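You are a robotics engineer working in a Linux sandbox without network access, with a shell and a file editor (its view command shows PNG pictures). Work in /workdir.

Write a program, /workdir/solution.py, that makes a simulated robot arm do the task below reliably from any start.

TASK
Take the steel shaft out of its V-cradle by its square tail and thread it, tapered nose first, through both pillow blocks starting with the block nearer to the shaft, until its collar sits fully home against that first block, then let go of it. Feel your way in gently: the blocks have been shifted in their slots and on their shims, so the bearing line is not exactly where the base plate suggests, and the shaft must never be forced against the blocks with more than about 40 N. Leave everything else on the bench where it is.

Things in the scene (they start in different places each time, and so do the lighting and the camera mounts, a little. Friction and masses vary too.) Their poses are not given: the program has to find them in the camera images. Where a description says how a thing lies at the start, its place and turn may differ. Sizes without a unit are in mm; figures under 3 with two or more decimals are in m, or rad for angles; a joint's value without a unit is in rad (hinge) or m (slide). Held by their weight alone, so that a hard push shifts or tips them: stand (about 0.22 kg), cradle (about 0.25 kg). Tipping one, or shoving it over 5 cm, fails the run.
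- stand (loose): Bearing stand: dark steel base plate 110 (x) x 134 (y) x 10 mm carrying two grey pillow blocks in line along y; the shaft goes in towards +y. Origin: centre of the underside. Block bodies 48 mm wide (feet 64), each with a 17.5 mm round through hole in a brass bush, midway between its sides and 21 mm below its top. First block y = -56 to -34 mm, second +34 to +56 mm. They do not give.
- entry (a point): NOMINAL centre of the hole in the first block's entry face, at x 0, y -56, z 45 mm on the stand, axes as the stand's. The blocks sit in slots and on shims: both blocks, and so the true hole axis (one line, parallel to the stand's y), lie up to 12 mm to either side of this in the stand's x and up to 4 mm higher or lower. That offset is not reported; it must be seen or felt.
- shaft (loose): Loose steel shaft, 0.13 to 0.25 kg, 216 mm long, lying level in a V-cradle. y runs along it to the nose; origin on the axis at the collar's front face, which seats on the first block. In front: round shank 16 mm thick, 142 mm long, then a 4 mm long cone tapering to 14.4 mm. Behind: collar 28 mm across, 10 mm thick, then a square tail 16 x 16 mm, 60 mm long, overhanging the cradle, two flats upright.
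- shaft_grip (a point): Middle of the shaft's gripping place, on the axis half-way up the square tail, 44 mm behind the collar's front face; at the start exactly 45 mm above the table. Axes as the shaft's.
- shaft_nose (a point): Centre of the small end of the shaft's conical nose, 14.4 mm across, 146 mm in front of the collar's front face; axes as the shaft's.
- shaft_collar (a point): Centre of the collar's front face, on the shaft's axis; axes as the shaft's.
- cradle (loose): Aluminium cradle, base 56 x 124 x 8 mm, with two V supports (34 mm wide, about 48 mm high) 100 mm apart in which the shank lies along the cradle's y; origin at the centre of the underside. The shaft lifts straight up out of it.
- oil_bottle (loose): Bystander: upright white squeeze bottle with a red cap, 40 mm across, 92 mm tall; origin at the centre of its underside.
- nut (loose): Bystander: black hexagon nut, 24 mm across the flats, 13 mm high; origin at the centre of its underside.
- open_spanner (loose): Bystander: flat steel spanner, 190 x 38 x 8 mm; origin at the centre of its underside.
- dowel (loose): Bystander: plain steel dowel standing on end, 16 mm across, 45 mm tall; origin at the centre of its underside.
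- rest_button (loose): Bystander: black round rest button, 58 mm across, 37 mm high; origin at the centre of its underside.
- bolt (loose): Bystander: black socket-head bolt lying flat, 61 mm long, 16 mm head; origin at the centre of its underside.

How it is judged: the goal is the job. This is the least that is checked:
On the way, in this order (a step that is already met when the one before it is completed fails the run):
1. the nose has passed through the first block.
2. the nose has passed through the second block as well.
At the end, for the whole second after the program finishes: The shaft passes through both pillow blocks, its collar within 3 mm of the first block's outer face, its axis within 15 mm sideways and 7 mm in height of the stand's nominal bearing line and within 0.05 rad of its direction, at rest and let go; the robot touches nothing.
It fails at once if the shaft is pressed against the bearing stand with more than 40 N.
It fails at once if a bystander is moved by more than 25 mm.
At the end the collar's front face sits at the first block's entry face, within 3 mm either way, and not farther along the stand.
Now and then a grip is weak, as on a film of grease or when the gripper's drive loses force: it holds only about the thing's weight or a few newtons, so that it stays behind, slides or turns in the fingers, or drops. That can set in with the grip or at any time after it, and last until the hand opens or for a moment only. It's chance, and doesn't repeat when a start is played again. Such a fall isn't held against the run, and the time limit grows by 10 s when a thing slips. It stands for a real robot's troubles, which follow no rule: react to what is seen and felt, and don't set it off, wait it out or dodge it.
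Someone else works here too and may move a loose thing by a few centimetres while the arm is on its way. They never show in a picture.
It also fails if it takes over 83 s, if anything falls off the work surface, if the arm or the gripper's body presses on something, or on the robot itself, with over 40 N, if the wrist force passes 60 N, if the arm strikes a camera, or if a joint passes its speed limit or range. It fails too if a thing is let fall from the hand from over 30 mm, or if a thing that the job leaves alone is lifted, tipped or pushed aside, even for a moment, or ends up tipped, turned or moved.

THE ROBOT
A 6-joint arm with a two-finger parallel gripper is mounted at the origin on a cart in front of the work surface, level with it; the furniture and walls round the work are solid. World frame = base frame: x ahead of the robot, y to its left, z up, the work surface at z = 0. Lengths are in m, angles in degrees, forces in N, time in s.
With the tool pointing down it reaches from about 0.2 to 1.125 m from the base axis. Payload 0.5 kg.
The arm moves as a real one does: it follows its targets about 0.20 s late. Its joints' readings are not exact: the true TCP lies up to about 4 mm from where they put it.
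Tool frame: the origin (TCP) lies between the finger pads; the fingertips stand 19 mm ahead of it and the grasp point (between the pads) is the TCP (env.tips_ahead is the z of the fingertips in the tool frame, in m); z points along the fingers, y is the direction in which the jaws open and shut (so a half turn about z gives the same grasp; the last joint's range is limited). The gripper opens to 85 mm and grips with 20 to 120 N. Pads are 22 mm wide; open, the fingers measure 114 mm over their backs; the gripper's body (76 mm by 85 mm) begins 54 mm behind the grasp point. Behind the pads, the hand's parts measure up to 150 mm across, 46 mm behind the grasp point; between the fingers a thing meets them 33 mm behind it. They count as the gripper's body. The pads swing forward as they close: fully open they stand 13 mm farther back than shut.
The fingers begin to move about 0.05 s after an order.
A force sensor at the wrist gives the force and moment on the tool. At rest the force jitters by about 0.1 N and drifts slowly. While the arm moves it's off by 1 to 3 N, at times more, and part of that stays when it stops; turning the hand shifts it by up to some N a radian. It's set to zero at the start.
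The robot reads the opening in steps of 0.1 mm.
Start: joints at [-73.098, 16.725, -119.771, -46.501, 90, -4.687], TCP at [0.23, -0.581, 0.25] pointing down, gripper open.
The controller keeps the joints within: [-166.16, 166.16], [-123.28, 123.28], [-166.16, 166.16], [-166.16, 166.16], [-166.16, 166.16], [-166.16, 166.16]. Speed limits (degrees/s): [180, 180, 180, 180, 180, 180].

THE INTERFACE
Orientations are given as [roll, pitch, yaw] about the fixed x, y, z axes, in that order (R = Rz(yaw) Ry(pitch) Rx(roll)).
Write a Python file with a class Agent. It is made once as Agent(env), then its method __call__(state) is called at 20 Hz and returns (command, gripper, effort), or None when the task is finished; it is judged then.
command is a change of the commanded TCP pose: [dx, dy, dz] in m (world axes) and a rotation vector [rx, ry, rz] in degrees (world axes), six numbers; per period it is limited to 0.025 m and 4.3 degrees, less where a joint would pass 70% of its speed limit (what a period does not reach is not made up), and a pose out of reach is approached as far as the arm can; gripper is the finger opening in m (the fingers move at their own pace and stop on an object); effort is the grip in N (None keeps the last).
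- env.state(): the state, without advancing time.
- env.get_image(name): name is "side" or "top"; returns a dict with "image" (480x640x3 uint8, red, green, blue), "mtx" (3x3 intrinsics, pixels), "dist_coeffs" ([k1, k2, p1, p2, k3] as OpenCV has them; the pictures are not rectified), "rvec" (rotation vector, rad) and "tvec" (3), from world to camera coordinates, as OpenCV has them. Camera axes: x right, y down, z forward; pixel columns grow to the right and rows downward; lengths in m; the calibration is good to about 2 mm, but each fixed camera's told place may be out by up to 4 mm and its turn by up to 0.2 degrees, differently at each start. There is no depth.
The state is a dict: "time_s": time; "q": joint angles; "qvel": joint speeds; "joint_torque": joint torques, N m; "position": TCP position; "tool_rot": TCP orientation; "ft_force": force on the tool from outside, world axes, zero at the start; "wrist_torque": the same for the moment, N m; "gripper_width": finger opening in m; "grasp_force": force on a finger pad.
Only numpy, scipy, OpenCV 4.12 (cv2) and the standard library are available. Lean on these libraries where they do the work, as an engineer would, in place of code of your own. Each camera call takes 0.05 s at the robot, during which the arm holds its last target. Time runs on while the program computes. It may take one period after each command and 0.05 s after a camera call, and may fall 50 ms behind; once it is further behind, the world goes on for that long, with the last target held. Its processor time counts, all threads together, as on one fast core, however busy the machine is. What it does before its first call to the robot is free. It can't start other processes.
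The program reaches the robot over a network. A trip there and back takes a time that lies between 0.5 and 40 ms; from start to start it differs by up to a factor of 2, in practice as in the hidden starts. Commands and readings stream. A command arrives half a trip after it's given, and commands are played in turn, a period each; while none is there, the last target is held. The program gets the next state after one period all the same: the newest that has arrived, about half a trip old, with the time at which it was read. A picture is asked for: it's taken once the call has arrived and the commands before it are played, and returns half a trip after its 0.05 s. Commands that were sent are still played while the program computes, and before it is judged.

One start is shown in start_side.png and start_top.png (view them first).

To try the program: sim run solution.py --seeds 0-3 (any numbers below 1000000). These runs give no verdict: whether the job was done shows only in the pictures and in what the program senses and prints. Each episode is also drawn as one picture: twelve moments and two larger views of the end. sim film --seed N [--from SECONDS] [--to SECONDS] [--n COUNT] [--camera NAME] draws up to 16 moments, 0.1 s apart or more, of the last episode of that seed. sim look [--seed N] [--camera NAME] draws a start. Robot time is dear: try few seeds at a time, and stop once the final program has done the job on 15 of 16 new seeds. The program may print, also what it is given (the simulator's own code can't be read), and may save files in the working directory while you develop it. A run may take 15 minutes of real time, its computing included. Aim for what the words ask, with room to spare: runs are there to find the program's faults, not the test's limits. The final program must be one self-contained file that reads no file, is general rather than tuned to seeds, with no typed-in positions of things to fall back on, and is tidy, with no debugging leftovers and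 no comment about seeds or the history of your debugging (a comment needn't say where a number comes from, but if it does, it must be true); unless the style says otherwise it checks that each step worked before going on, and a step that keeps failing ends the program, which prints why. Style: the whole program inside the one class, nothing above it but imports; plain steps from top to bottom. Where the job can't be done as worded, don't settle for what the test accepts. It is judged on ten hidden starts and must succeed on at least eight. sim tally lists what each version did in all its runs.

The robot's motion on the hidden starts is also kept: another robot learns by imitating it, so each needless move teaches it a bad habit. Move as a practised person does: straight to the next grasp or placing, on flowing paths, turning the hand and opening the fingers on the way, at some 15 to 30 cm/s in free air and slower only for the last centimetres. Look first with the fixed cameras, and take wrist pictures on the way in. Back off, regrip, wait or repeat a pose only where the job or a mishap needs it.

View /workdir/start_side.png

View /workdir/start_top.png

```bash
cd /workdir; ls -la; sim --help; sim run --help; sim look --help; sim film --help; nproc; python3 -c "import cv2,scipy,numpy;print(cv2.__version__,scipy.__version__,numpy.__version__)"; pip list 2>/dev/null
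```

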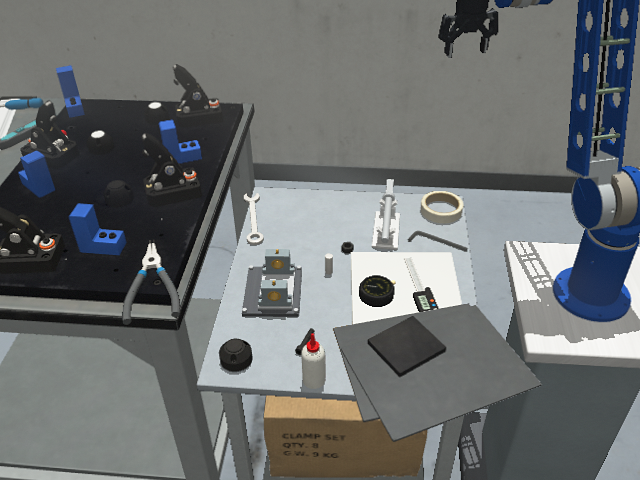

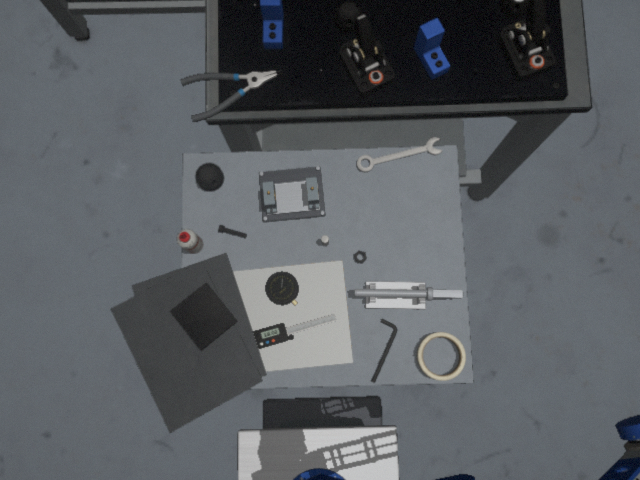

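```text
total 852
drwxr-xr-x  3 agent agent   4096 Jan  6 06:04 .
drwxr-xr-x 23 root  root    4096 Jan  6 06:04 ..
drwxr-xr-x  2 agent agent   4096 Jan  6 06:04 pics
-rw-r--r--  1 agent agent 401956 Jan  1  1970 start_side.png
-rw-r--r--  1 agent agent 452696 Jan  1  1970 start_top.png
usage: sim [-h] {run,look,film,tally} ...

positional arguments:
  {run,look,film,tally}

options:
  -h, --help            show this help message and exit
usage: sim run [-h] [--seeds SEEDS] [--film] program

positional arguments:
  program

options:
  -h, --help     show this help message and exit
  --seeds SEEDS
  --film
usage: sim look [-h] [--seed SEED] [--camera CAMERA]

options:
  -h, --help       show this help message and exit
  --seed SEED
  --camera CAMERA
usage: sim film [-h] [--seed SEED] [--from START] [--to STOP] [--n N]
                [--camera CAMERA]

options:
  -h, --help       show this help message and exit
  --seed SEED
  --from START
  --to STOP
  --n N
  --camera CAMERA
4
4.12.0 1.16.1 2.3.5
```

```bash
cd /workdir; mkdir -p data; cat > grab.py <<'E'
import numpy as np, cv2, pickle, os, time
class Agent:
    def __init__(s, env):
        s.env=env
    def __call__(s, st):
        d={'state':st}
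        for n in ('side','top'):
            d[n]=s.env.get_image(n)
        d['top2']=s.env.get_image('top'); d['side2']=s.env.get_image('side')
        k=len(os.listdir('data'))
        pickle.dump(d,open(f'data/g{k}.pkl','wb'))
        print(k, st, s.env.tips_ahead, [a for a in dir(s.env) if a[0]!='_'])
        for n in ('side','top'): print({a:b for a,b in d[n].items() if a!='image'})
        return None
E
sim run grab.py --seeds 0-1; ls data pics; sim look --seed 2; sim tally
```

```text
seed 0: ran (1.52 s)
  peaks (forces smoothed over 0.04 s; joint_speed as a share of its limit): {'wrist_N': 0.05, 'joint_speed': 0.0}
  printed:
    0 {'time_s': 0.0, 'q': array([ -73.09803125,   16.76966883, -119.84822378,  -46.47068224,
             90.00026169,   -4.68698265]), 'qvel': array([ 0.08823416, -0.02971549, -0.24160499, -0.03410012, -0.17154151,
           -0.01281217]), 'joint_torque': array([ 2.05917876e-02, -2.27296553e+01,  9.22767829e+00, -1.78012658e+00,
           -5.61410156e-03,  1.00248656e-02]), 'position': array([ 0.22975068, -0.58040951,  0.24914699]), 'tool_rot': array([-1.79987710e+02,  1.46696706e-01, -6.84110332e+01]), 'ft_force': array([0., 0., 0.]), 'wrist_torque': array([-6.25361118e-05, -8.79903072e-04,  5.32262519e-04]), 'grasp_force': 0.0, 'gripper_width': 0.085442} 0.019 ['IKError', 'get_image', 'state', 'tips_ahead']
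    {'mtx': array([[646.54407397,   0.        , 326.30851542],
           [  0.        , 646.54407397, 234.62153653],
           [  0.        ,   0.        ,   1.        ]]), 'dist_coeffs': array([-0.04310869,  0.        ,  0.        ,  0.        ,  0.        ]), 'rvec': array([ 0.12450854, -2.79618814,  1.3121847 ]), 'tvec': array([0.53216949, 0.11067889, 1.28081379])}
    {'mtx': array([[649.55412392,   0.        , 323.51808717],
           [  0.        , 649.55412392, 236.28354261],
           [  0.        ,   0.        ,   1.        ]]), 'dist_coeffs': array([0.07555003, 0.        , 0.        , 0.        , 0.        ]), 'rvec': array([ 2.12826045, -2.11924912,  0.20250539]), 'tvec': array([-0.03016467,  0.55902764,  1.26768744])}
seed 1: ran (1.52 s)
  peaks (forces smoothed over 0.04 s; joint_speed as a share of its limit): {'wrist_N': 0.05, 'joint_speed': 0.0}
  printed:
    1 {'time_s': 0.0, 'q': array([ -73.09793912,   16.76975326, -119.84835226,  -46.47077395,
             90.00028771,   -4.68673895]), 'qvel': array([-0.02553651,  0.0504849 , -0.21733967,  0.02752511,  0.14504677,
            0.13074029]), 'joint_torque': array([ 2.60325771e-02, -2.27625557e+01,  9.24009606e+00, -1.77640057e+00,
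            2.21109509e-02,  2.33533119e-02]), 'position': array([ 0.22975145, -0.58040829,  0.24914527]), 'tool_rot': array([-1.79987675e+02,  1.46815442e-01, -6.84111847e+01]), 'ft_force': array([0., 0., 0.]), 'wrist_torque': array([0.01019858, 0.00679866, 0.00384294]), 'grasp_force': 0.0, 'gripper_width': 0.085442} 0.019 ['IKError', 'get_image', 'state', 'tips_ahead']
    {'mtx': array([[646.54407397,   0.        , 326.30851542],
           [  0.        , 646.54407397, 234.62153653],
           [  0.        ,   0.        ,   1.        ]]), 'dist_coeffs': array([-0.04310869,  0.        ,  0.        ,  0.        ,  0.        ]), 'rvec': array([ 0.10503296, -2.81696539,  1.29706679]), 'tvec': array([0.53071313, 0.1029505 , 1.30823196])}
    {'mtx': array([[649.55412392,   0.        , 323.51808717],
           [  0.        , 649.55412392, 236.28354261],
           [  0.        ,   0.        ,   1.        ]]), 'dist_coeffs': array([0.07555003, 0.        , 0.        , 0.        , 0.        ]), 'rvec': array([ 2.11902988, -2.1591218 ,  0.18204157]), 'tvec': array([-0.03753104,  0.53017552,  1.27760495])}
2 run
data:
g0.pkl
g1.pkl

pics:
picture: /workdir/pics/look_1.png
version 1, grab.py: 2 runs, on seeds 0-1; peak wrist force 0 N, highest fall 0 mm, largest shift of a thing to be left alone 6 mm
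The program as it stands hasn't run.
```

View /workdir/pics/look_1.png

```bash
cd /workdir; sed -i '/print(/d' grab.py; sed -i "s/        return None/        print(k); return None/" grab.py; sim run grab.py --seeds 2-15 | grep -v peaks | tr '\n' ' '; ls data pics
cat > mont.py <<'E'
import pickle,cv2,numpy as np
for cam in ('top','side'):
    ims=[pickle.load(open(f'data/g{k}.pkl','rb'))[cam]['image'][:,:,::-1] for k in range(16)]
    if cam=='top': ims=[i[110:420,130:530] for i in ims]
    else: ims=[i[130:440,150:550] for i in ims]
    cv2.imwrite(f'm_{cam}.png',np.vstack([np.hstack(ims[r*4:r*4+4]) for r in range(4)]))
E
python3 mont.py
```

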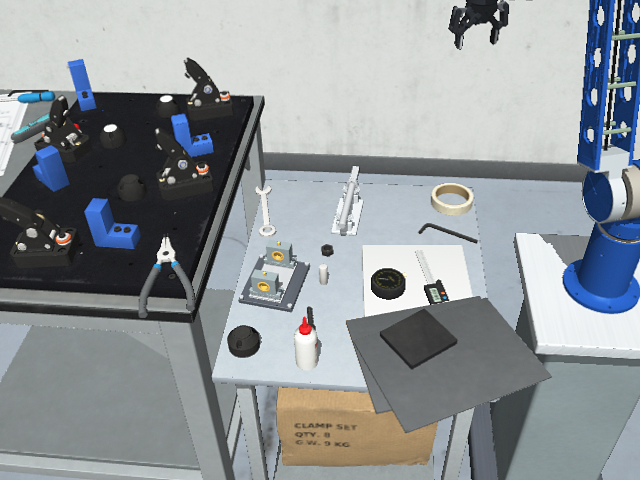

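```text
seed 2: ran (1.52 s)   printed:     3 seed 3: ran (1.52 s)   printed:     2 seed 4: ran (1.53 s)   printed:     5 seed 5: ran (1.53 s)   printed:     4 seed 6: ran (1.52 s)   printed:     6 seed 7: ran (1.53 s)   printed:     7 seed 8: ran (1.52 s)   printed:     8 seed 9: ran (1.52 s)   printed:     9 seed 10: ran (1.52 s)   printed:     10 seed 11: ran (1.52 s)   printed:     11 seed 12: ran (1.53 s)   printed:     12 seed 13: ran (1.52 s)   printed:     13 seed 14: ran (1.52 s)   printed:     14 seed 15: ran (1.53 s)   printed:     15 14 run data:
g0.pkl
g1.pkl
g10.pkl
g11.pkl
g12.pkl
g13.pkl
g14.pkl
g15.pkl
g2.pkl
g3.pkl
g4.pkl
g5.pkl
g6.pkl
g7.pkl
g8.pkl
g9.pkl

pics:
look_1.png
```

View /workdir/m_top.png

View /workdir/m_side.png

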